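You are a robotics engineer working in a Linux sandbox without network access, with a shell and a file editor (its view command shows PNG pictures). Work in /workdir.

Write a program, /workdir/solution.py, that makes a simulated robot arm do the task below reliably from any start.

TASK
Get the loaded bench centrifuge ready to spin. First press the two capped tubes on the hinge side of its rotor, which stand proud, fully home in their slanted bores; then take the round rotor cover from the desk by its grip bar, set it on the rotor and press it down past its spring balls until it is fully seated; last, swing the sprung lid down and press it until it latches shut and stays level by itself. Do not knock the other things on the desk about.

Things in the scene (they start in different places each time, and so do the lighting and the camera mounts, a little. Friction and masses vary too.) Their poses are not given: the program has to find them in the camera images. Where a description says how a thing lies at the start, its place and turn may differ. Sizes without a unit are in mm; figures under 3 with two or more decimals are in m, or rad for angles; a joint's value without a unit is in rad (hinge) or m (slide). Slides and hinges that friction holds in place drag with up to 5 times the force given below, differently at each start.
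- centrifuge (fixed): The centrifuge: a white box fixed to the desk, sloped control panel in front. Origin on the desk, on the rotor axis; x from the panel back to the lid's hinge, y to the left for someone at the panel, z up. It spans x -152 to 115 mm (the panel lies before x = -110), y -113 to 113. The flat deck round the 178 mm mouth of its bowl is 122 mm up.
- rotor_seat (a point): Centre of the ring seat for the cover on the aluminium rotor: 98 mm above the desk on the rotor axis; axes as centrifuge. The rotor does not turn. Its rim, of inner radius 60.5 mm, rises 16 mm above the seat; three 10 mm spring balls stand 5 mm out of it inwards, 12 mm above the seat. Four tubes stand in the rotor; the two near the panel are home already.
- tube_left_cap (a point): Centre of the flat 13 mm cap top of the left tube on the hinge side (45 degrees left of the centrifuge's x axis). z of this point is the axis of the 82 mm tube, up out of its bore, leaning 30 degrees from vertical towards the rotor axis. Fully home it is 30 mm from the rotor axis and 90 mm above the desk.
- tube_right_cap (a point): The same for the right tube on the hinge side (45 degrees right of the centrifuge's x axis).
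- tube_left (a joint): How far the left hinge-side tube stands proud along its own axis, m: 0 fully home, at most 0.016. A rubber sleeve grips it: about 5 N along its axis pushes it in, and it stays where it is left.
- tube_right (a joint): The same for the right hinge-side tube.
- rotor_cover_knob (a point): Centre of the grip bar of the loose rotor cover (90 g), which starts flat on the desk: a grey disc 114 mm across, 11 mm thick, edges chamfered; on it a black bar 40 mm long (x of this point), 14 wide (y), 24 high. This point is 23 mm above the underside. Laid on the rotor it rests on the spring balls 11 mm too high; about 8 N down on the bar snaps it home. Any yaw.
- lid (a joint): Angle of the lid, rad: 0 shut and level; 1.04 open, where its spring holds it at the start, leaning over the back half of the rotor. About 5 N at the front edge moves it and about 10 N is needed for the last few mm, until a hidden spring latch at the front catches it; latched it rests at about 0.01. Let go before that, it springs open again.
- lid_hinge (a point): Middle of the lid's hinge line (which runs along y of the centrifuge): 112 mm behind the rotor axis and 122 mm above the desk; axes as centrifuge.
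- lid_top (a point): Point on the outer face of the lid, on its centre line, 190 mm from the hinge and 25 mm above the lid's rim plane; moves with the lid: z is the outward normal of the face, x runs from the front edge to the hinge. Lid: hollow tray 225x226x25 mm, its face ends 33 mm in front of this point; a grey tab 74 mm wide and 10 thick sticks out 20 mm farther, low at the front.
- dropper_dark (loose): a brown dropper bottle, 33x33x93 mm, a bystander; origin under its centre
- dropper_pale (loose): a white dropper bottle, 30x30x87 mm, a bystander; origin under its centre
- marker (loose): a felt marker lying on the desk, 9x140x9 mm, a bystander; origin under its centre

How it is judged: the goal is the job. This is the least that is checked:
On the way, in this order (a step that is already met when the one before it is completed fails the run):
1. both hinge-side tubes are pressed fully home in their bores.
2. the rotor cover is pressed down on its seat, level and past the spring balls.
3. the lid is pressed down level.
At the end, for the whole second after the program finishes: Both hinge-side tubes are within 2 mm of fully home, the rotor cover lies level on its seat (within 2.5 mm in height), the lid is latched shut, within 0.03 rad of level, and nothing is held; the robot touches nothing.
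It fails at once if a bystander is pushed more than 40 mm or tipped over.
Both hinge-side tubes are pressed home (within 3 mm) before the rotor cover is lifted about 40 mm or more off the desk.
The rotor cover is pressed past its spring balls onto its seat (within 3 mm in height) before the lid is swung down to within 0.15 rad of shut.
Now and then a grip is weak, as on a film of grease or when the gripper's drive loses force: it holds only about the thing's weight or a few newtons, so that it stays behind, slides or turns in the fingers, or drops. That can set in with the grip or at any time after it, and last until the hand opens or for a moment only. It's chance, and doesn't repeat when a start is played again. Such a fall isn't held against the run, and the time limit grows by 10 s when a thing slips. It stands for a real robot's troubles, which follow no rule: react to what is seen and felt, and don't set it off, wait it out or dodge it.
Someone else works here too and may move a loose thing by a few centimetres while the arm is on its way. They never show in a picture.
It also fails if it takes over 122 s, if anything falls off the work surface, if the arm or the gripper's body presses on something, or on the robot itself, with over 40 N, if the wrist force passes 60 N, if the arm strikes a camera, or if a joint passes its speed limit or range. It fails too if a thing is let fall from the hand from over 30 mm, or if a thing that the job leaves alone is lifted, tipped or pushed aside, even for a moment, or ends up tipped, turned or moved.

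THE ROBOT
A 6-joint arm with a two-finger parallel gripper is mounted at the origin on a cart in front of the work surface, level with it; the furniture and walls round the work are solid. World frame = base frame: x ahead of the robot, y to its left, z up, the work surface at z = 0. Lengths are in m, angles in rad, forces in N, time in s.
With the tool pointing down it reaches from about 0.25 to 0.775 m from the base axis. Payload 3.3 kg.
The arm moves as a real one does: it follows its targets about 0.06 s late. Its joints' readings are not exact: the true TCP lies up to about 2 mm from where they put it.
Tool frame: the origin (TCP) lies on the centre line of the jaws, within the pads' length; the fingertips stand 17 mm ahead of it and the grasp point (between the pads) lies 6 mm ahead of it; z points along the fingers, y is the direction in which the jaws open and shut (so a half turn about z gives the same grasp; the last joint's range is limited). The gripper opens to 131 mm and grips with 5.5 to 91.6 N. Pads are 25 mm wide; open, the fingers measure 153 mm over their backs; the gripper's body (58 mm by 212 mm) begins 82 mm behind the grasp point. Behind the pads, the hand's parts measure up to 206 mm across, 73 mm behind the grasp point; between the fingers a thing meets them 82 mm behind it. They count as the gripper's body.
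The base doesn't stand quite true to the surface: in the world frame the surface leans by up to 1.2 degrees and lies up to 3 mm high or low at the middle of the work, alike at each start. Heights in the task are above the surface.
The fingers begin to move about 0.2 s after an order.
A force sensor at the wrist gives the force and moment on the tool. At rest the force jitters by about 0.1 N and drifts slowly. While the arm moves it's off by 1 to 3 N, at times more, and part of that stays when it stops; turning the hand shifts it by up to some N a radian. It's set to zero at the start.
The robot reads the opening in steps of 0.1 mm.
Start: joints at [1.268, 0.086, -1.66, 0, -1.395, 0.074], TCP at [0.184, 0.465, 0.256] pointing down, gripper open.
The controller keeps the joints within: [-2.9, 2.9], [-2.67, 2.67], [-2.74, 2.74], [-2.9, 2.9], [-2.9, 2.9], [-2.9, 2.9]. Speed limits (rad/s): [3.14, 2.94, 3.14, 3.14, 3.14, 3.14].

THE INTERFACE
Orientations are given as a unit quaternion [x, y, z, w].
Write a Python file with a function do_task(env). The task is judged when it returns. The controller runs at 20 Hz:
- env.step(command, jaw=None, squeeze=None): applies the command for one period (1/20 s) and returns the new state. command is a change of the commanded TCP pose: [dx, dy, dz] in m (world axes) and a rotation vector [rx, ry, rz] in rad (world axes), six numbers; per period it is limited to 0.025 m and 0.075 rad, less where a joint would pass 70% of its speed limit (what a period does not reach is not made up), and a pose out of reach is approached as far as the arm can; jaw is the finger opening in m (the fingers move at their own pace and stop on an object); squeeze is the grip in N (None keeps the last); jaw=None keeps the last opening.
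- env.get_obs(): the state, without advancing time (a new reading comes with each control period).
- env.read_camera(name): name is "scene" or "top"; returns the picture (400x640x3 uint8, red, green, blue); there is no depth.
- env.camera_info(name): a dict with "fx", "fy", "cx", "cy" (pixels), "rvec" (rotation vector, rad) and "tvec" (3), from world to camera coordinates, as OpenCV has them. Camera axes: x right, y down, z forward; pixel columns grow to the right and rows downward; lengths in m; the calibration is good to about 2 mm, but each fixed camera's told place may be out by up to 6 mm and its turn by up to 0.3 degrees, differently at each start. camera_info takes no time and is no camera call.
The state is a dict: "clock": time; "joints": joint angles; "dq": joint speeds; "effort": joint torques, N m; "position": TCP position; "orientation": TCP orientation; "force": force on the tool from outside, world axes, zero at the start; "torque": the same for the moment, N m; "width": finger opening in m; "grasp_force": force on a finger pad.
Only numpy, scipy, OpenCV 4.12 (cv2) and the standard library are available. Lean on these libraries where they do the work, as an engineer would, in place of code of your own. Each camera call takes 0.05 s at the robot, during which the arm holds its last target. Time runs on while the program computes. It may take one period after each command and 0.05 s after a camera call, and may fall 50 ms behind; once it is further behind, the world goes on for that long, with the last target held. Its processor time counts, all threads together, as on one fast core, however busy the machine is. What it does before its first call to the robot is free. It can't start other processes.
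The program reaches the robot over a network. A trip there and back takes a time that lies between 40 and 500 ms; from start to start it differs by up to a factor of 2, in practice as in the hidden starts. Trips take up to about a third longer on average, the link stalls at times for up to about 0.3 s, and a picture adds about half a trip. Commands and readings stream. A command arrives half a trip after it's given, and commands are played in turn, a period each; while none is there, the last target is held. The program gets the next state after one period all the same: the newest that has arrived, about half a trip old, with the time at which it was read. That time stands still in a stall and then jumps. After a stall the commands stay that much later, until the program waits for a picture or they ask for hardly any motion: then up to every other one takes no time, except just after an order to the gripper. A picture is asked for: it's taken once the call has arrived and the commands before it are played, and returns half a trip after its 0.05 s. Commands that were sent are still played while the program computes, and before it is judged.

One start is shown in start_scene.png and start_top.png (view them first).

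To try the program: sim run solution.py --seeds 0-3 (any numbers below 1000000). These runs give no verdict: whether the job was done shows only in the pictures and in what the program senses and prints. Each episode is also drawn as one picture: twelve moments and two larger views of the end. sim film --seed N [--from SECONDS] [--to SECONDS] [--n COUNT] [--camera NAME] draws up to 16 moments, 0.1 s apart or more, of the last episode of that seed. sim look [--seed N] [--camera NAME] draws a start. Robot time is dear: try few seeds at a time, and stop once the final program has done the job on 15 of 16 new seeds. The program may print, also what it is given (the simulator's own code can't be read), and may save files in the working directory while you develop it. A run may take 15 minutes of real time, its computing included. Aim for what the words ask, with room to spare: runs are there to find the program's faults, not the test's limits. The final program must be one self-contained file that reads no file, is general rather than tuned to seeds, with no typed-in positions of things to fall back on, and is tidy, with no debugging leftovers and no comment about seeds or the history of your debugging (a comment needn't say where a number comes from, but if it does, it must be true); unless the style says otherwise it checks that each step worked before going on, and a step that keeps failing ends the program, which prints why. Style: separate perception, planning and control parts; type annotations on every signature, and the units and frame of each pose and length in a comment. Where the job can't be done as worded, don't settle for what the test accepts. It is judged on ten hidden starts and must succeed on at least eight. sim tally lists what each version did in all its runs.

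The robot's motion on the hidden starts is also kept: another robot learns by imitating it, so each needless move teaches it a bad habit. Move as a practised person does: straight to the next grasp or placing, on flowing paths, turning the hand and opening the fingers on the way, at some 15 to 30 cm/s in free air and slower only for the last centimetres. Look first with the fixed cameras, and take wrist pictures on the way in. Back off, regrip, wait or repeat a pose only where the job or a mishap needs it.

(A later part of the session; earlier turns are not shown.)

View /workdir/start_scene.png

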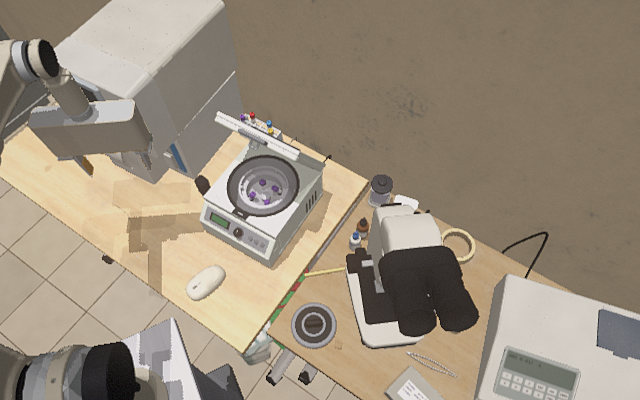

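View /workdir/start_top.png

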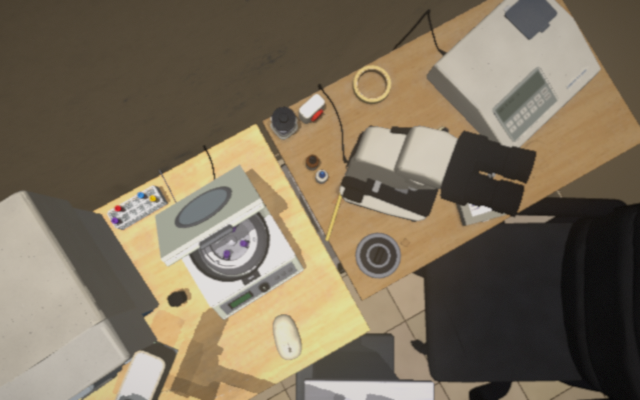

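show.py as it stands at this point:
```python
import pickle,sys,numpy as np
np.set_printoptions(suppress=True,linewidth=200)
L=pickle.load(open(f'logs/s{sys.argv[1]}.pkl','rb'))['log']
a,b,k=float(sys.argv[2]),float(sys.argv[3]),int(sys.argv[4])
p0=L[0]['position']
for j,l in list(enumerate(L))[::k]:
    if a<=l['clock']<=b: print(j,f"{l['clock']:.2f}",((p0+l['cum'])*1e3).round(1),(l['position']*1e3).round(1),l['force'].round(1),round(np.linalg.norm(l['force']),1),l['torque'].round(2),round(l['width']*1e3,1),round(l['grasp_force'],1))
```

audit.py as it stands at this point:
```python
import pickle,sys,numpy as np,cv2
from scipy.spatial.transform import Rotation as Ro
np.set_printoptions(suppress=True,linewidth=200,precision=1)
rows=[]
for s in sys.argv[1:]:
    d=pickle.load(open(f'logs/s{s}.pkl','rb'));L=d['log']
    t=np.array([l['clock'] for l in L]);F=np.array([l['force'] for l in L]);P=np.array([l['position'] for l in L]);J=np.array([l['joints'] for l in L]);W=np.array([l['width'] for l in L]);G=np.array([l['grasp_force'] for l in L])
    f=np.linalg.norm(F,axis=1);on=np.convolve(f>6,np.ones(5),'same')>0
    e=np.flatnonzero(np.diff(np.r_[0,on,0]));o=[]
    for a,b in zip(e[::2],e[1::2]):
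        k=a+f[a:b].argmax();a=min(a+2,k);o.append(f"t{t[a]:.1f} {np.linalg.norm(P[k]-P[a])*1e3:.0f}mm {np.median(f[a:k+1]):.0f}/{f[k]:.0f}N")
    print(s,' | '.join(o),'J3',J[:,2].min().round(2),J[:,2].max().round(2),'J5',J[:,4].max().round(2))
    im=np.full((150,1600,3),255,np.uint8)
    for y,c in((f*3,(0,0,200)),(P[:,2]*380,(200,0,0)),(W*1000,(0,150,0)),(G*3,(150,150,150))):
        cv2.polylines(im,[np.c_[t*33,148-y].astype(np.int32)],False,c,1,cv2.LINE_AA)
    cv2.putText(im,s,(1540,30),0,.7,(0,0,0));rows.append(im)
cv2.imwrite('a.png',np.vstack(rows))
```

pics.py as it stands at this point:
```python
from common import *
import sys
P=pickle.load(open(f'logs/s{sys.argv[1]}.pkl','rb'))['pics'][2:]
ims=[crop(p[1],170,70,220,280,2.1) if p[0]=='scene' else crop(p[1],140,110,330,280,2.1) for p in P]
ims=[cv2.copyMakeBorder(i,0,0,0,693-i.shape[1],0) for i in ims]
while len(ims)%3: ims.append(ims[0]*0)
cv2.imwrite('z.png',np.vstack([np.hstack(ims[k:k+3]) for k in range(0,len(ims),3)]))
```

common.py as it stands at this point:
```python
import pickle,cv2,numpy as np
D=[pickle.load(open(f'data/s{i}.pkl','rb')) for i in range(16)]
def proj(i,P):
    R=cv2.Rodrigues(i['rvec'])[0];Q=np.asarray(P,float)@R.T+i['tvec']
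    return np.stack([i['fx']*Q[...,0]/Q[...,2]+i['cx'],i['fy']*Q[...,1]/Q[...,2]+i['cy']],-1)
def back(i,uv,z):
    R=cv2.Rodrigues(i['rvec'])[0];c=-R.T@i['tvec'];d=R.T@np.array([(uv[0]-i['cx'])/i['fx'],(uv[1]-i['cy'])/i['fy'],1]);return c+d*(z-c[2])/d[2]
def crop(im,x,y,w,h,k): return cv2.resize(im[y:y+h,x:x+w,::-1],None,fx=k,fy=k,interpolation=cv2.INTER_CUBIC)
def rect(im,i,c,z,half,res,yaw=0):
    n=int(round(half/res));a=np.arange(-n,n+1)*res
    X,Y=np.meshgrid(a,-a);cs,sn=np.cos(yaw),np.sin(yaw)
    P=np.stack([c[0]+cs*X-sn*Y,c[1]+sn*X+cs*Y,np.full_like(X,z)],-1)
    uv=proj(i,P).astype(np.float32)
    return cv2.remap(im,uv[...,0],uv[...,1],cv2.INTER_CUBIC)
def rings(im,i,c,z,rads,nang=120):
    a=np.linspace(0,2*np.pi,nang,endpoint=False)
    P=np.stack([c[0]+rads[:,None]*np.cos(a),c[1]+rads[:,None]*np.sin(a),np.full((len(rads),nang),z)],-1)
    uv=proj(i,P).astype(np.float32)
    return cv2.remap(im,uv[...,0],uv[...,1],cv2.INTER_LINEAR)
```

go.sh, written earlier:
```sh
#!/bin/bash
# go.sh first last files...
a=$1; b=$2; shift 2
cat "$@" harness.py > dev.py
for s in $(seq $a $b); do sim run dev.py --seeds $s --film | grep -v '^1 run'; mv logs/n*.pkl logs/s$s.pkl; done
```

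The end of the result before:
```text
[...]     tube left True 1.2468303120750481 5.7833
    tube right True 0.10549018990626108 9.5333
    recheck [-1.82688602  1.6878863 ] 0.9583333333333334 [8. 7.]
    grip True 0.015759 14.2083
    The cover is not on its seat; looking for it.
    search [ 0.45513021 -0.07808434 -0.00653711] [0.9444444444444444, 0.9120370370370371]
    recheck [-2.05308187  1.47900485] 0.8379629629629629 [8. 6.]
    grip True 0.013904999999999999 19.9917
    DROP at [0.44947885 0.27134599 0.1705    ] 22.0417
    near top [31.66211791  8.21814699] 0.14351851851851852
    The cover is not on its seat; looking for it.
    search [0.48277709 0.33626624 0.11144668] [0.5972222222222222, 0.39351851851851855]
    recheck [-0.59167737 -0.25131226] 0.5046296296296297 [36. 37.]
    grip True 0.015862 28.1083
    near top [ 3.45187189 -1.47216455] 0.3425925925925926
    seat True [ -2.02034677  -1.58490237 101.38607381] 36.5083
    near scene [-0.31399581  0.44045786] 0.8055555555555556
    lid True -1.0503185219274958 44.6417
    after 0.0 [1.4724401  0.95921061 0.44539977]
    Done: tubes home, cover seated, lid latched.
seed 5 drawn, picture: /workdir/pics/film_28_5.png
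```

```bash
cd /workdir; python3 show.py 5 13.8 15.4 1 | cut -c1-140; python3 show.py 5 27.8 30 2 | cut -c1-140; python3 audit.py 5; python3 pics.py 5
```

View /workdir/z.png

```text
253 13.83 [450.9 -79.8  35.2] [448.7 -80.6  37.9] [-0.1 -1.1  0.1] 1.1 [-0.14  0.64  0.02] 70.0 0.0
254 13.87 [450.9 -79.8  35.2] [449.4 -80.3  36.8] [-0.2 -1.1  0.1] 1.1 [-0.16  0.65  0.01] 70.0 0.0
255 13.93 [450.9 -79.8  35.2] [450.2 -80.   35.4] [ 0.1 -1.   0.1] 1.0 [-0.15  0.65  0.02] 70.0 0.0
256 13.98 [450.9 -79.8  35.2] [450.6 -79.9  35.1] [-0.1 -1.   0.1] 1.0 [-0.14  0.65  0.02] 64.9 0.0
257 14.03 [450.9 -79.8  35.2] [450.8 -79.8  35.2] [-0.3 -1.   0.3] 1.1 [-0.15  0.64  0.02] 55.5 0.0
258 14.08 [450.9 -79.8  35.2] [450.8 -79.8  35.2] [-0.4 -1.   0.3] 1.1 [-0.15  0.65  0.02] 44.6 0.0
259 14.13 [450.9 -79.8  35.2] [450.8 -79.7  35.2] [-0.3 -0.9  0.3] 1.0 [-0.14  0.65  0.01] 33.3 0.0
260 14.18 [450.9 -79.8  35.2] [450.8 -79.7  35.2] [-0.3 -0.9  0.4] 1.0 [-0.15  0.65  0.01] 23.6 0.0
261 14.21 [450.9 -79.8  35.2] [450.8 -79.7  35.2] [ 0.6 -1.2  0.8] 1.6 [-0.21  0.55 -0.03] 15.8 0.1
262 14.28 [450.9 -79.8  35.3] [450.9 -79.7  35.2] [-0.5 -1.6  1.8] 2.5 [-0.12  0.56 -0.02] 13.7 35.0
263 14.32 [450.6 -79.9  35.8] [450.9 -79.7  35.2] [-0.6 -1.6  1.9] 2.5 [-0.12  0.58 -0.02] 13.7 35.0
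264 14.36 [449.9 -80.   37.1] [450.9 -79.7  35.2] [-0.6 -1.6  2. ] 2.6 [-0.14  0.57 -0.02] 13.7 35.0
265 14.43 [448.6 -80.1  39.3] [450.9 -79.7  35.2] [ 0.1 -1.2  1.2] 1.7 [-0.11  0.51 -0.03] 13.9 14.7
266 14.49 [446.7 -80.4  42.7] [450.9 -79.6  35.2] [-0.1 -1.2  0.2] 1.2 [-0.16  0.66 -0.01] 14.0 4.2
267 14.53 [444.2 -80.8  47.1] [450.9 -79.6  35.2] [-0.2 -1.2  0.2] 1.2 [-0.15  0.67 -0.01] 14.1 3.8
268 14.57 [441.3 -81.   52.2] [450.9 -79.6  35.2] [-0.2 -1.2  0.1] 1.2 [-0.15  0.66 -0.02] 14.1 3.7
269 14.63 [438.5 -80.6  57.8] [451.1 -79.7  35.6] [-0.4 -0.8 -0.5] 1.0 [-0.08  0.76  0.05] 14.0 3.7
270 14.68 [436.1 -78.9  63.4] [451.8 -80.1  37.2] [-0.1 -0.9 -0.4] 1.0 [-0.11  0.72  0.03] 14.0 3.7
271 14.73 [434.5 -75.4  69.2] [452.  -80.4  40. ] [ 0.9 -0.7 -0.3] 1.2 [-0.2   0.62 -0.  ] 14.0 3.7
272 14.77 [433.8 -69.7  74.9] [451.3 -80.3  42.2] [ 0.9 -1.1 -0.4] 1.5 [-0.2   0.6  -0.03] 13.9 3.7
273 14.82 [433.8 -62.   80.8] [448.6 -79.8  46.8] [ 0.2 -1.2 -0.4] 1.3 [-0.16  0.63  0.01] 13.4 3.6
274 14.88 [434.4 -52.9  86.6] [445.7 -79.6  51.6] [-0.2 -1.1 -0.4] 1.2 [-0.16  0.68  0.02] 6.3 0.0
275 14.94 [435.4 -42.8  92.5] [441.9 -79.3  59.2] [-0.4 -1.  -0.4] 1.2 [-0.16  0.68  0.02] 1.5 0.0
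276 14.98 [436.2 -35.3  96.9] [439.8 -79.   64.3] [ 0.2 -1.5  0.2] 1.5 [-0.23  0.7  -0.02] 0.6 0.0
277 15.03 [436.6 -30.2  99.8] [438.  -77.   70.5] [-0.7 -1.5  0.2] 1.7 [-0.26  0.7  -0.06] 0.4 0.0
278 15.08 [436.9 -27.7 101.3] [437.  -72.6  76.6] [-0.5 -1.4 -0.2] 1.5 [-0.26  0.69 -0.05] 0.4 0.0
279 15.13 [436.9 -27.7 101.3] [436.9 -65.8  82.6] [-0.7 -1.7  0.5] 1.9 [-0.24  0.69 -0.03] 0.4 0.0
280 15.18 [436.9 -27.7 101.3] [437.3 -57.1  88.6] [-1.2 -1.6  0.7] 2.1 [-0.22  0.69 -0.01] 0.4 0.0
281 15.23 [436.9 -27.7 101.3] [438.3 -47.4  94.5] [-1.2 -0.8  0.6] 1.5 [-0.14  0.66  0.06] 0.4 0.0
282 15.26 [436.9 -27.7 101.3] [438.9 -42.8  97.3] [-1.2  0.   0.6] 1.3 [-0.08  0.64  0.06] 0.4 0.0
283 15.26 [436.9 -27.7 101.3] [438.9 -42.8  97.3] [-1.2  0.   0.6] 1.3 [-0.08  0.64  0.06] 0.4 0.0
284 15.38 [436.8 -27.7 101.4] [440.9 -28.4 106.3] [0.  0.7 0.9] 1.1 [-0.05  0.61  0.09] 0.4 0.0
470 27.92 [479.8 334.3 149.7] [479.7 334.3 149.6] [-0.8 -1.6  0.3] 1.8 [-0.48  0.58  0.06] 58.9 0.0
472 28.01 [479.8 334.3 149.7] [479.8 334.4 149.7] [-0.8 -1.7  0.4] 1.9 [-0.49  0.57  0.06] 38.9 0.0
474 28.11 [479.8 334.3 149.7] [479.7 334.6 149.7] [-12.8   8.2   4.8] 15.9 [1.52 2.28 1.59] 15.9 6.8
476 28.20 [479.8 334.3 150.4] [480.  334.7 150.1] [-10.8   4.7   5.7] 13.1 [1.01 1.96 1.24] 14.4 34.0
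478 28.32 [479.8 334.3 154.4] [480.  334.8 150.1] [-11.    4.9   5.3] 13.2 [1.08 2.   1.29] 14.4 34.0
480 28.42 [479.7 334.2 163.3] [480.  334.8 150.1] [-11.1   5.    5.4] 13.3 [1.08 2.01 1.3 ] 14.4 34.0
482 28.50 [478.3 333.9 174.2] [480.1 334.8 150.1] [-11.2   4.8   5.2] 13.2 [1.03 2.06 1.28] 14.4 34.0
484 28.60 [473.1 332.6 181.9] [480.6 335.  151.3] [-2.4 -0.3 -0.9] 2.6 [-0.31  0.9   0.24] 14.3 33.4
486 28.73 [463.2 330.2 184.8] [479.9 333.9 159.1] [-1.3 -2.  -1.9] 3.0 [-0.58  0.71  0.05] 14.3 33.4
488 28.82 [451.5 327.3 185.2] [479.9 333.3 172. ] [-0.4 -1.8 -0.4] 1.9 [-0.53  0.62  0.02] 14.3 33.4
490 28.91 [442.6 325.1 185.2] [478.4 332.7 182.4] [ 0.  -2.2  0. ] 2.2 [-0.52  0.57  0.01] 14.3 33.4
492 29.02 [438.5 324.1 185.2] [471.7 331.9 191. ] [ 0.4 -1.   0.2] 1.1 [-0.45  0.56  0.04] 14.3 33.4
494 29.11 [437.7 323.9 185.2] [460.3 328.9 191.1] [-1.  -1.7 -1.5] 2.4 [-0.48  0.73  0.05] 14.3 33.4
496 29.62 [437.8 324.  185.2] [439.4 324.3 188.2] [-0.7 -1.3 -0.8] 1.7 [-0.43  0.73  0.04] 14.3 33.4
498 29.76 [439.5 325.  185.2] [438.7 324.2 187.4] [-0.8 -1.4 -0.8] 1.8 [-0.42  0.74  0.04] 14.3 33.4
500 29.83 [445.1 328.3 185. ] [438.4 324.3 187.2] [-0.9 -1.5 -0.7] 1.8 [-0.42  0.73  0.06] 14.3 33.4
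502 29.96 [454.6 333.9 184.6] [438.2 324.3 186.8] [-0.4 -1.3 -0.4] 1.5 [-0.43  0.7   0.03] 14.3 33.4
5 t3.5 8mm 13/33N | t7.3 9mm 13/33N | t28.1 0mm 16/16N | t31.2 1mm 7/8N | t32.2 15mm 18/35N | t41.4 0mm 6/6N | t41.7 25mm 10/27N J3 -2.44 -0.95 J5 -0.36
```

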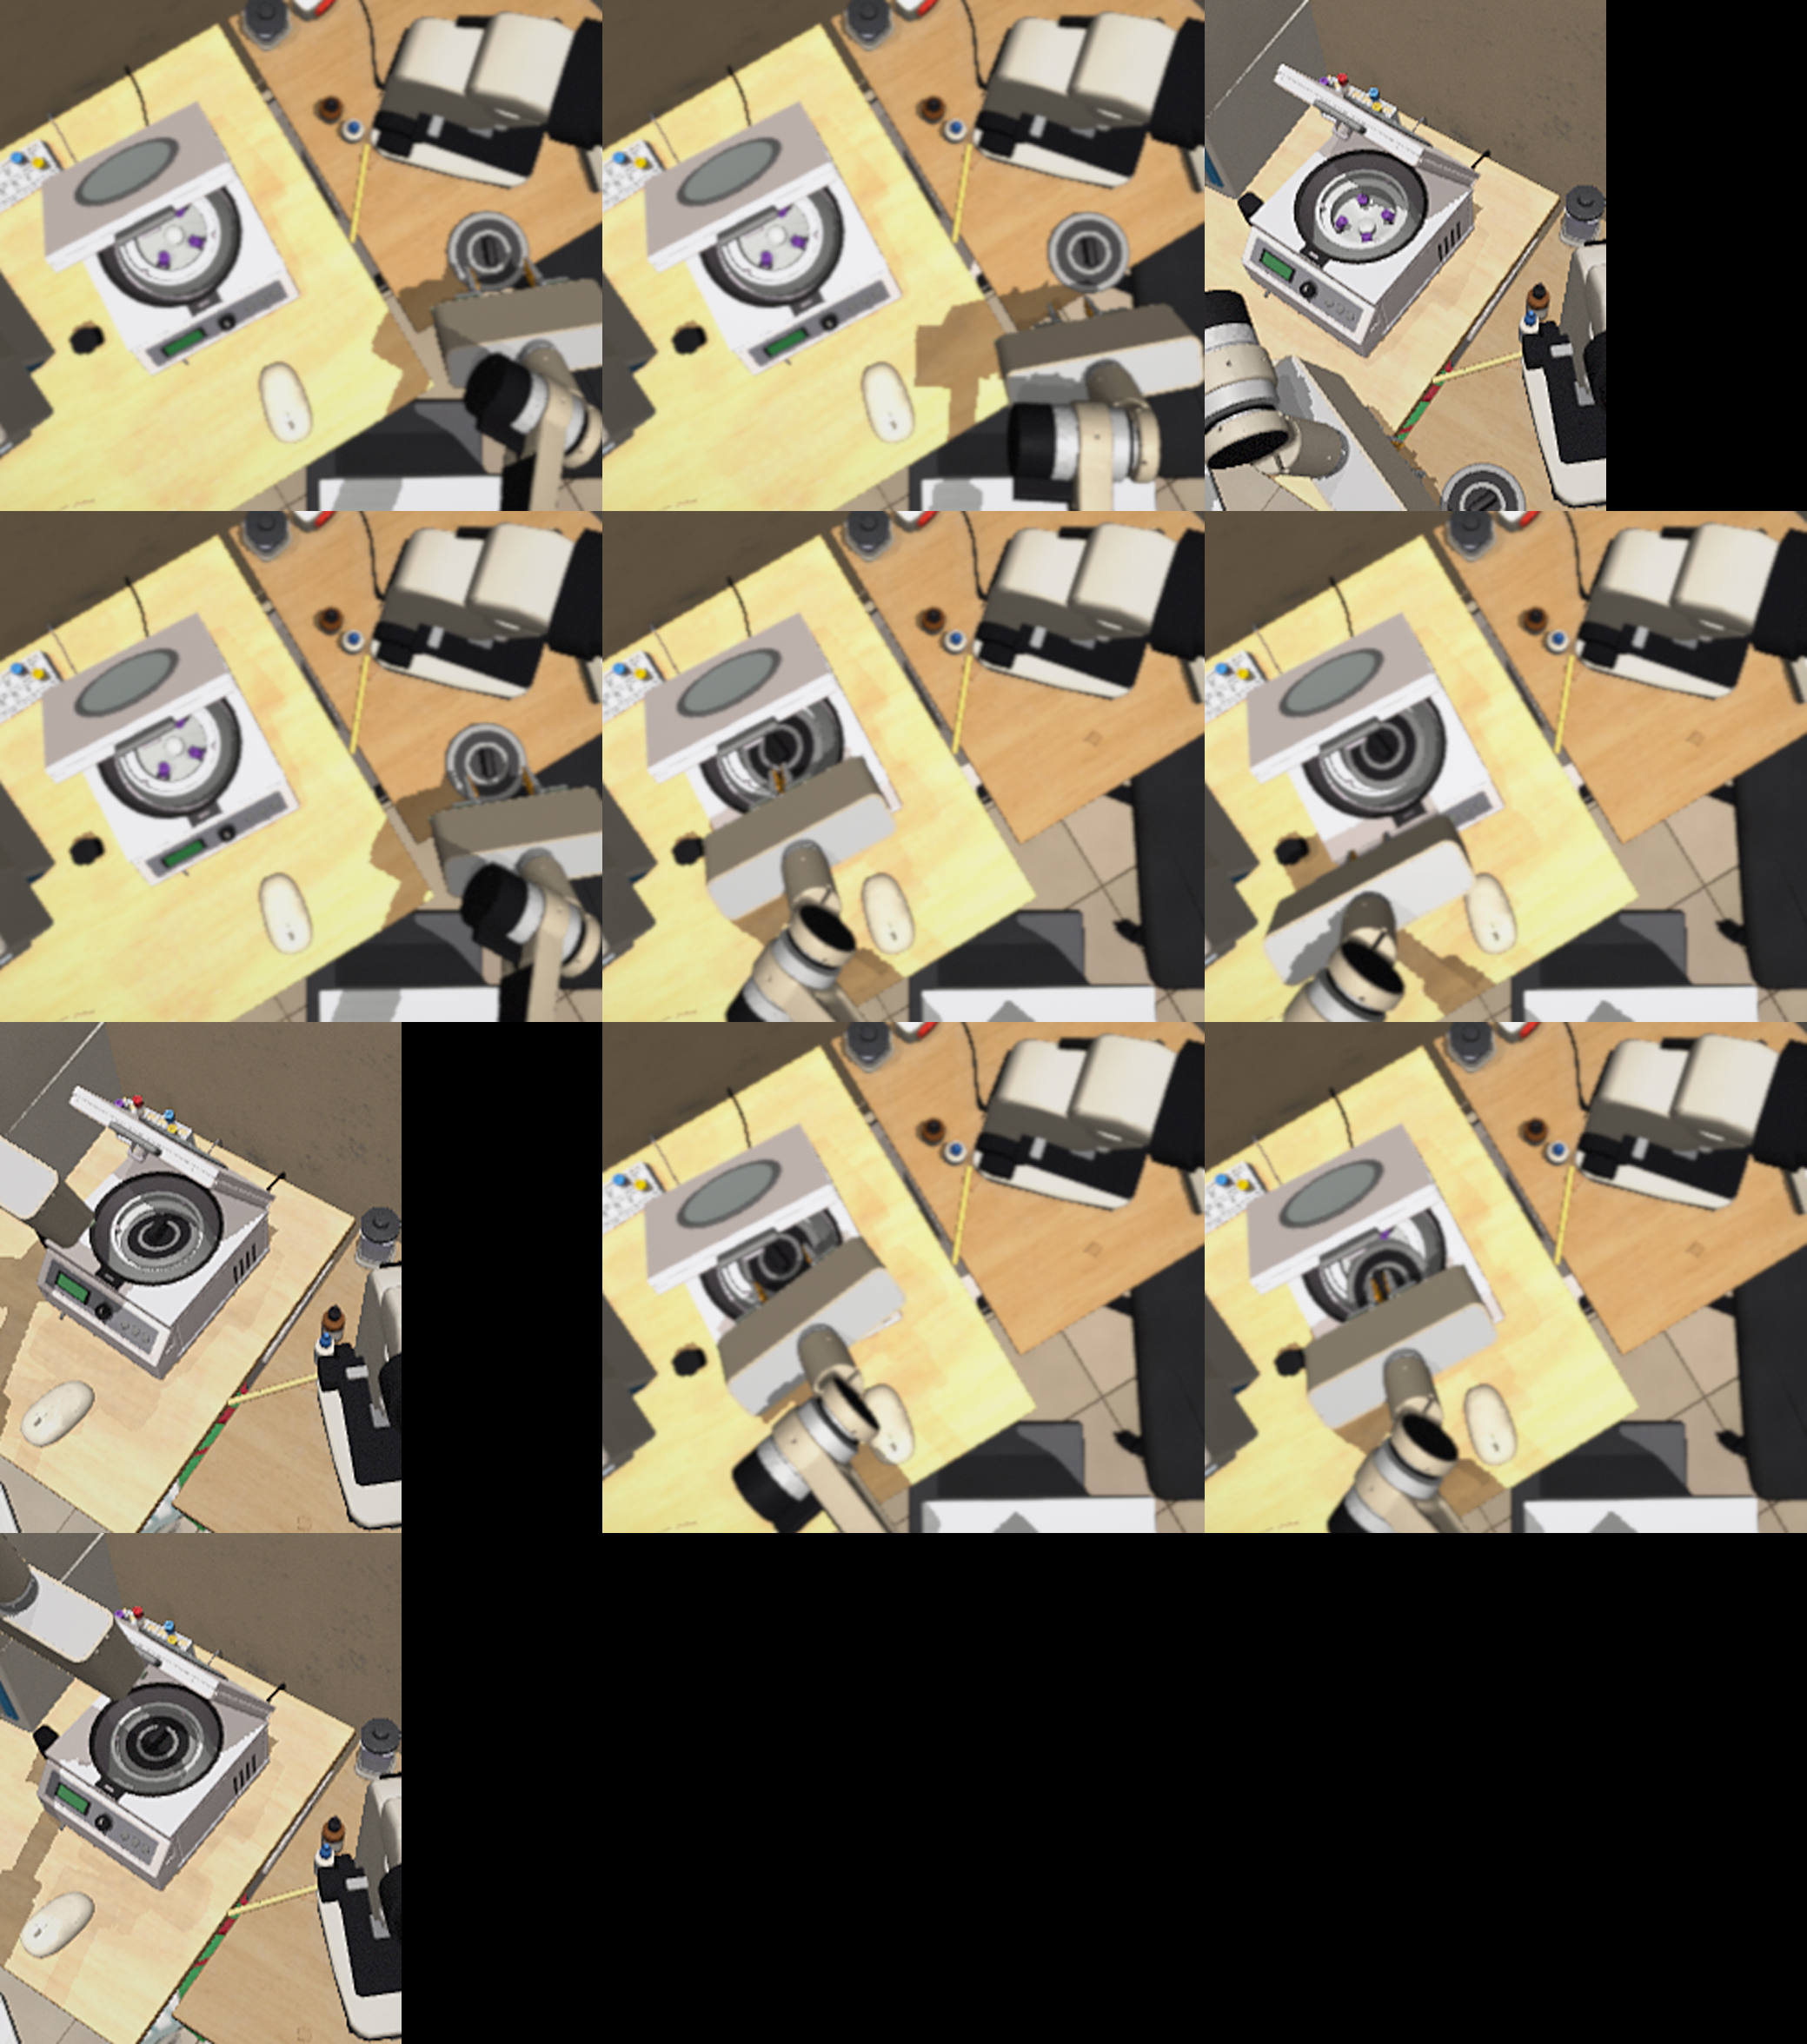

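```bash
cd /workdir; for y in 0.0 0.07 0.15; do sed "s/COND/pose.tip[1]>$y/" drop.py > d1.py; ./go.sh 7 7 part0.py part1.py part2.py d1.py | grep -vE 'tube|Placement'; cp logs/s7.pkl logs/sd$y.pkl; done; python3 audit.py d0.0 d0.07 d0.15
python3 -c "
from common import *
o=[]
for n in ('d0.0','d0.07','d0.15'):
    P=pickle.load(open(f'logs/s{n}.pkl','rb'))['pics'];k=[i for i,p in enumerate(P) if p[0]=='scene'][1]
    o.append(np.vstack([crop(P[k-1][1],170,130,260,200,2.4),crop(P[k][1],170,130,260,200,2.4)]))
cv2.imwrite('z.png',np.hstack(o))"
```

View /workdir/z.png

```text
seed 7: ran (42.92 s, 0.16 s of it while the program computed)
  peaks (forces smoothed over 0.04 s; joint_speed as a share of its limit): {'wrist_N': 38.0, 'joint_speed': 0.45}
  printed:
    recheck [1.23326391 0.92670925] 0.9259259259259259 [-18. -19.]
    grip True 0.013802 14.7583
    DROP at [0.46224214 0.00465351 0.07171075] 15.3083
    The cover is not on its seat; looking for it.
    search [ 0.46917376  0.046663   -0.00498251] [0.9907407407407407, 0.8333333333333334]
    recheck [0.65162607 0.18648888] 0.9166666666666666 [5. 4.]
    grip True 0.013802 23.4
    near top [-0.94978209  0.22092888] 0.6203703703703703
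    seat True [  0.96853413   0.27120628 101.18803619] 31.8417
    near scene [-0.6057998   0.08037677] 0.6944444444444444
    lid True -1.651070402129945 40.2417
    after 0.0 [0.64311773 0.31497529 0.73162928]
seed 7 drawn, picture: /workdir/pics/film_29_7.png
seed 7: ran (20.88 s, 0.14 s of it while the program computed)
  peaks (forces smoothed over 0.04 s; joint_speed as a share of its limit): {'wrist_N': 38.0, 'joint_speed': 0.35}
  printed:
    recheck [1.23326391 0.92670925] 0.9259259259259259 [-18. -19.]
    grip True 0.013802 14.7583
    DROP at [0.4677695  0.07768688 0.14924988] 15.7583
    The cover is not on its seat; looking for it.
    search [0.50489498 0.1453024  0.03353273] [0.2962962962962963, 0.24074074074074073]
    Stopped: the rotor cover is nowhere to be seen with its grip bar up.
seed 7 drawn, picture: /workdir/pics/film_30_7.png
seed 7: ran (51.24 s, 0.2 s of it while the program computed)
  peaks (forces smoothed over 0.04 s; joint_speed as a share of its limit): {'wrist_N': 38.0, 'joint_speed': 0.44}
  printed:
    recheck [1.23326391 0.92670925] 0.9259259259259259 [-18. -19.]
    grip True 0.013802 14.7583
    DROP at [0.46364503 0.1521277  0.1705    ] 16.1167
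    near top [32.14005347 -6.88262764] 0.19444444444444445
    The cover is not on its seat; looking for it.
    search [0.45459451 0.19716443 0.12111229] [0.9675925925925926, 0.7777777777777778]
    recheck [ 0.00216883 -0.1157902 ] 0.9074074074074074 [12. 10.]
    grip True 0.017716 23.3833
    The cover is not on its seat; looking for it.
    search [0.45208438 0.19829905 0.12121595] [0.9583333333333334, 0.7824074074074074]
    recheck [ 0.08139471 -0.15557168] 0.9120370370370371 [12. 10.]
    grip True 0.013802 30.1917
    near top [-0.64692736  1.26243599] 0.6111111111111112
    seat True [ 3.59915825  0.11769336 94.49209586] 39.9583
    near scene [-0.41125288  0.5721638 ] 0.6851851851851852
    lid True -1.5938837844354237 48.5083
    after 0.0 [0.51360525 0.36643629 0.32663361]
seed 7 drawn, picture: /workdir/pics/film_31_7.png
d0.0 t4.0 10mm 14/40N | t7.8 13mm 8/39N | t29.1 3mm 10/13N | t30.6 0mm 7/7N | t31.1 2mm 25/38N | t37.4 23mm 10/31N J3 -2.51 -1.01 J5 -0.2
d0.07 t4.0 10mm 14/40N | t7.8 13mm 8/39N J3 -2.51 -1.66 J5 -0.3
d0.15 t4.0 10mm 14/40N | t7.8 13mm 8/39N | t36.5 0mm 7/8N | t37.4 8mm 16/38N | t45.6 23mm 11/31N J3 -2.51 -1.01 J5 -0.3
```

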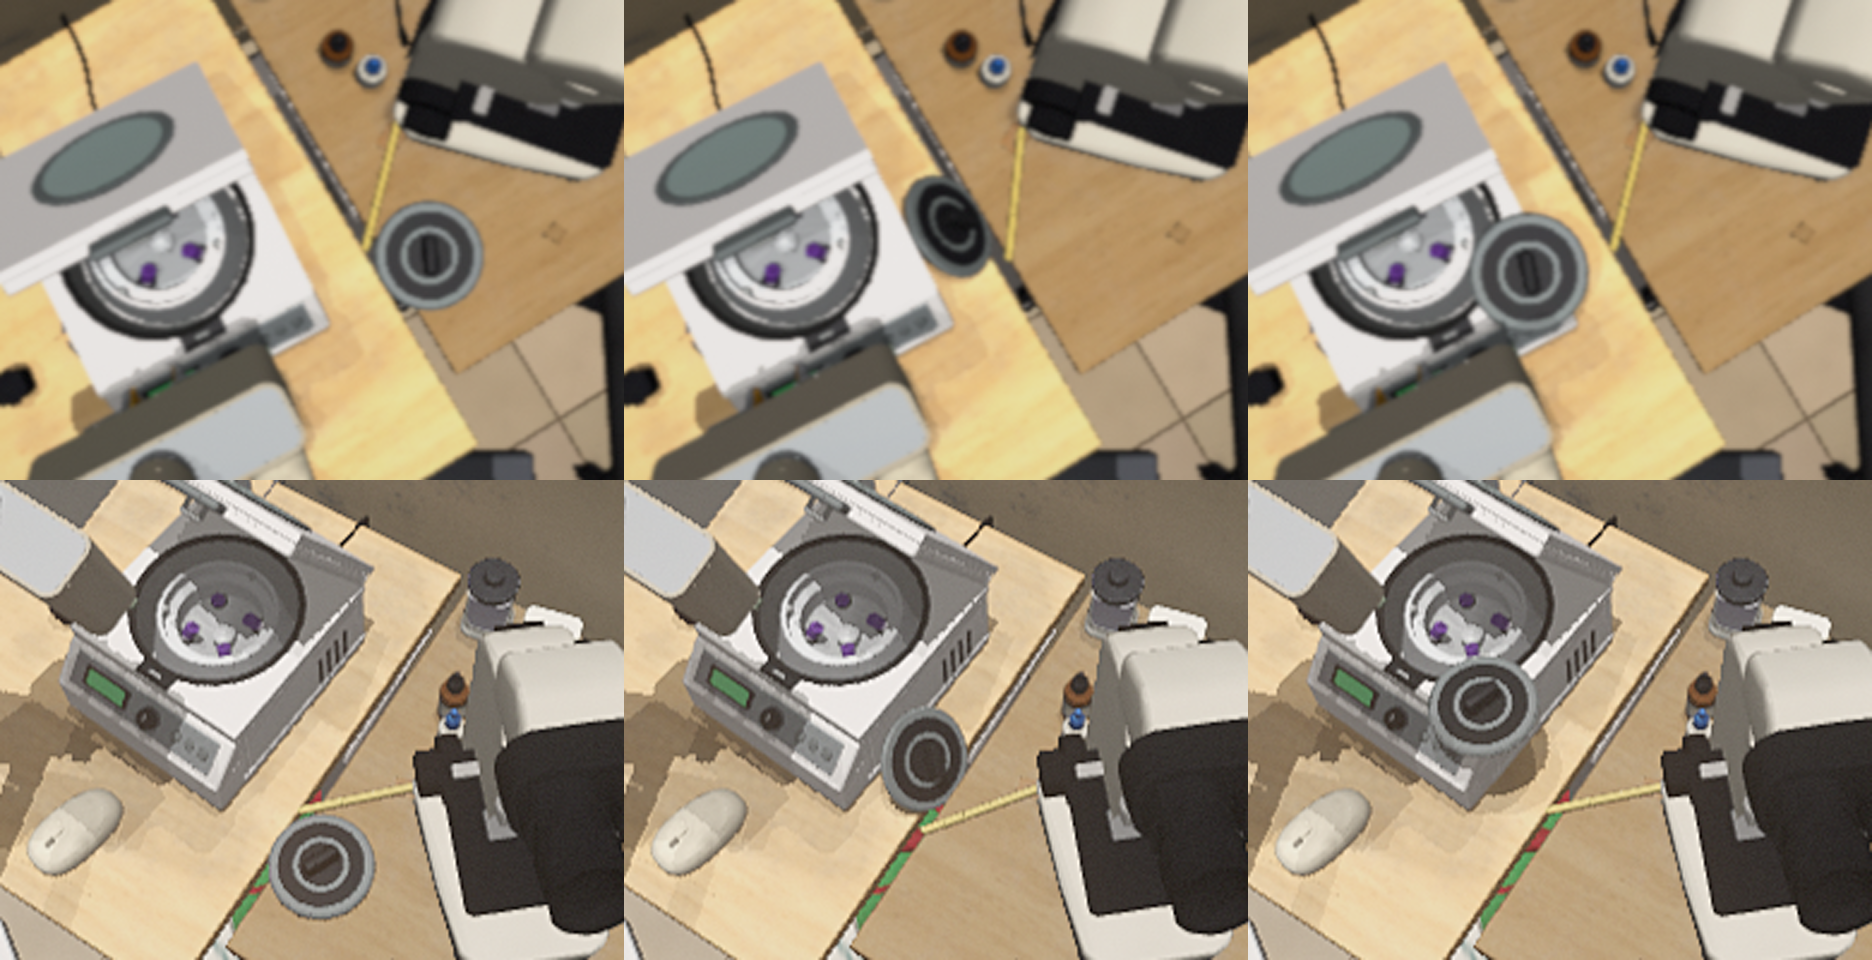

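```bash
cd /workdir; python3 show.py d0.15 23.2 24.6 2 | cut -c1-140;echo; python3 show.py d0.15 30 40.6 6 | cut -c1-140
```

```text
378 23.23 [451.7 196.4 159.3] [451.7 196.5 159.3] [-1.1 -2.1  0.6] 2.5 [-0.16  0.64 -0.03] 53.8 0.0
380 23.27 [451.7 196.4 159.3] [451.7 196.5 159.4] [-1.  -2.3  0.6] 2.6 [-0.16  0.64 -0.02] 42.7 0.0
382 23.43 [451.7 196.4 159.5] [451.8 196.6 159.4] [-1.3 -3.7  2.5] 4.6 [-0.24  0.51 -0.12] 13.8 35.0
384 23.52 [451.7 196.4 161.5] [451.8 196.6 159.4] [-1.3 -2.9  2.3] 3.9 [-0.16  0.55 -0.06] 13.8 34.9
386 23.59 [451.6 196.6 167.8] [451.9 196.6 159.5] [-1.1 -1.5  3.3] 3.8 [0.14 0.47 0.04] 13.8 26.2
388 23.73 [451.4 198.5 176.8] [451.9 196.7 159.5] [-1.1 -2.1  0.9] 2.5 [-0.08  0.61 -0.01] 14.0 5.0
390 23.81 [450.7 204.9 183.1] [451.9 196.7 159.5] [-0.9 -2.1  0.8] 2.4 [-0.08  0.62  0.01] 14.0 4.9
392 23.88 [449.4 215.6 185.1] [451.9 196.7 159.5] [-1.  -2.   0.7] 2.4 [-0.07  0.62  0.01] 14.0 4.9
394 24.02 [448.  228.2 185.2] [450.7 195.3 161.2] [-1.4 -2.5 -1.1] 3.1 [-0.15  0.75 -0.01] 14.0 4.9
396 24.12 [446.5 240.8 185.2] [450.3 195.  168.5] [-1.1 -3.1 -0.2] 3.3 [-0.23  0.73 -0.05] 13.9 4.9
398 24.23 [445.1 253.5 185.2] [452.1 200.5 182. ] [-0.6 -3.3  1.8] 3.8 [-0.21  0.58 -0.05] 3.1 0.0
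400 24.32 [444.1 261.5 185.2] [451.9 208.8 187.4] [-0.7 -2.9  2.3] 3.8 [-0.22  0.58 -0.04] 0.5 0.0
402 24.43 [443.9 263.1 185.2] [449.4 221.8 188.8] [-0.7 -2.6  1.2] 3.0 [-0.21  0.61 -0.01] 0.4 0.0
404 24.51 [443.9 263.1 185.2] [446.9 231.9 186.7] [-1.2 -2.6  0.4] 2.9 [-0.24  0.64 -0.03] 0.4 0.0

480 30.14 [449.2 197.5 159.4] [449.2 197.6 159.4] [-1.1 -2.2  0.7] 2.5 [-0.16  0.64 -0.03] 21.6 0.0
486 30.48 [449.2 197.7 167.9] [449.3 197.6 159.5] [-1.4 -2.6  2.4] 3.8 [-0.08  0.58 -0.03] 13.8 35.0
492 30.75 [447.4 216.9 185.1] [449.4 197.7 159.6] [-1.1 -1.6  2. ] 2.8 [0.08 0.53 0.04] 13.9 20.1
498 31.07 [444.  254.8 185.2] [449.9 203.1 183.4] [-0.2 -3.3  0.5] 3.3 [-0.24  0.65 -0.05] 13.9 10.9
504 31.34 [441.  288.7 185.2] [445.1 234.2 186.4] [-1.2 -2.4 -1. ] 2.9 [-0.27  0.75 -0.02] 13.9 10.9
510 32.23 [440.6 294.1 185.2] [440.5 294.2 185.3] [-0.8 -2.2 -0.3] 2.3 [-0.37  0.68 -0.02] 13.9 10.9
516 32.56 [458.3 302.  183.1] [440.6 294.4 185.4] [-0.8 -2.1 -0.4] 2.2 [-0.35  0.67  0.  ] 13.9 10.9
522 32.83 [484.  314.  170.8] [445.4 298.5 186.3] [-1.6 -2.4 -0.5] 2.9 [-0.38  0.74  0.01] 13.9 10.9
528 33.16 [486.1 315.  158.8] [475.  310.7 179.2] [-0.4 -2.1  0.3] 2.1 [-0.33  0.65 -0.  ] 13.9 10.9
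534 33.45 [486.1 315.  156. ] [487.1 316.8 165.6] [-0.3 -1.8 -0.2] 1.9 [-0.33  0.65  0.  ] 13.9 10.9
540 33.75 [486.1 315.  154.1] [486.2 315.6 157.6] [-0.8 -1.9 -0.6] 2.2 [-0.37  0.68 -0.01] 13.9 10.9
546 34.07 [486.1 315.  152.2] [486.3 315.2 155.4] [-0.9 -2.  -0.3] 2.2 [-0.36  0.68 -0.02] 13.9 10.9
552 34.35 [486.1 315.  150.3] [486.2 315.1 153.6] [-0.6 -2.  -0.2] 2.1 [-0.34  0.67 -0.  ] 13.9 10.9
558 34.65 [486.1 315.  148.5] [486.2 315.1 151.6] [-0.8 -2.1 -0.4] 2.3 [-0.35  0.67  0.  ] 13.9 10.9
564 34.96 [486.1 315.  146.6] [486.1 315.1 149.8] [-1.3 -2.2  0.1] 2.6 [-0.39  0.72 -0.01] 13.9 10.9
570 35.23 [486.1 314.9 144.9] [486.4 315.3 148.5] [-0.3 -3.7  1.6] 4.1 [-0.5   0.4  -0.16] 13.9 10.9
576 35.51 [486.1 314.9 143.4] [486.2 315.2 146.4] [-0.4 -3.5  1.8] 4.0 [-0.51  0.39 -0.16] 13.9 10.9
582 35.85 [486.1 314.8 141.6] [486.2 315.1 144.4] [-0.9 -2.7  1.8] 3.3 [-0.35  0.49 -0.06] 13.9 10.9
588 36.16 [486.1 314.8 139.8] [486.2 315.1 142.9] [-0.5 -3.1  1.9] 3.7 [-0.39  0.45 -0.09] 13.9 10.9
594 36.42 [486.1 314.8 138.1] [486.3 315.  141.4] [-0.9 -3.5  3.2] 4.8 [-0.4   0.41 -0.12] 13.9 11.2
600 36.76 [486.1 314.6 136.5] [486.6 314.7 139.5] [ 0.7 -5.4  4.8] 7.3 [-0.67 -0.05 -0.4 ] 14.0 11.1
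606 37.04 [486.1 314.6 134.8] [485.9 314.5 137.2] [-1.3 -2.1  1.6] 2.9 [-0.26  0.58  0.03] 13.9 10.9
612 37.36 [486.1 314.6 133.1] [486.4 314.9 136.3] [-1.7 -2.9  4.4] 5.5 [-0.31  0.47 -0.02] 14.0 11.3
618 37.66 [486.1 314.5 131.9] [487.3 315.6 135.9] [-2.5 -4.3 10.6] 11.8 [-0.29 -0.01 -0.13] 14.0 11.3
624 37.97 [486.  314.4 130.6] [487.7 316.  135.2] [-2.4 -4.6 13. ] 14.0 [-0.25 -0.26 -0.16] 14.0 11.2
630 38.23 [485.9 314.3 129.5] [488.  316.2 134.7] [-2.4 -4.7 15.1] 16.0 [-0.2  -0.42 -0.18] 14.0 11.1
636 38.54 [485.8 314.2 128.5] [487.3 315.8 132.6] [-0.9  0.   0.3] 0.9 [-0.03  0.69  0.14] 14.0 5.9
642 38.86 [485.8 314.1 126.9] [486.3 314.9 130.2] [ 0.  -5.6  8.3] 10.0 [-0.49 -0.15 -0.42] 14.2 11.1
648 39.16 [485.9 313.9 125.8] [487.1 315.3 130. ] [ 0.2 -6.1 13. ] 14.4 [-0.39 -0.62 -0.48] 14.2 11.4
654 39.47 [485.9 313.7 124.7] [488.  315.8 129.9] [ 0.1 -6.6 16.7] 18.0 [-0.31 -0.99 -0.51] 14.3 11.3
660 39.77 [486.  313.5 123.9] [488.7 316.2 129.8] [-0.  -6.9 20.5] 21.6 [-0.13 -1.31 -0.5 ] 14.4 11.8
666 40.02 [486.  313.3 123.4] [489.2 316.6 129.7] [-0.4 -5.5 22.3] 23.0 [ 0.16 -1.4  -0.36] 14.8 11.9
672 40.34 [485.  312.9 125.2] [489.6 317.1 129.7] [-1.  -4.9 24.9] 25.4 [ 0.46 -1.55 -0.24] 15.2 12.9
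```

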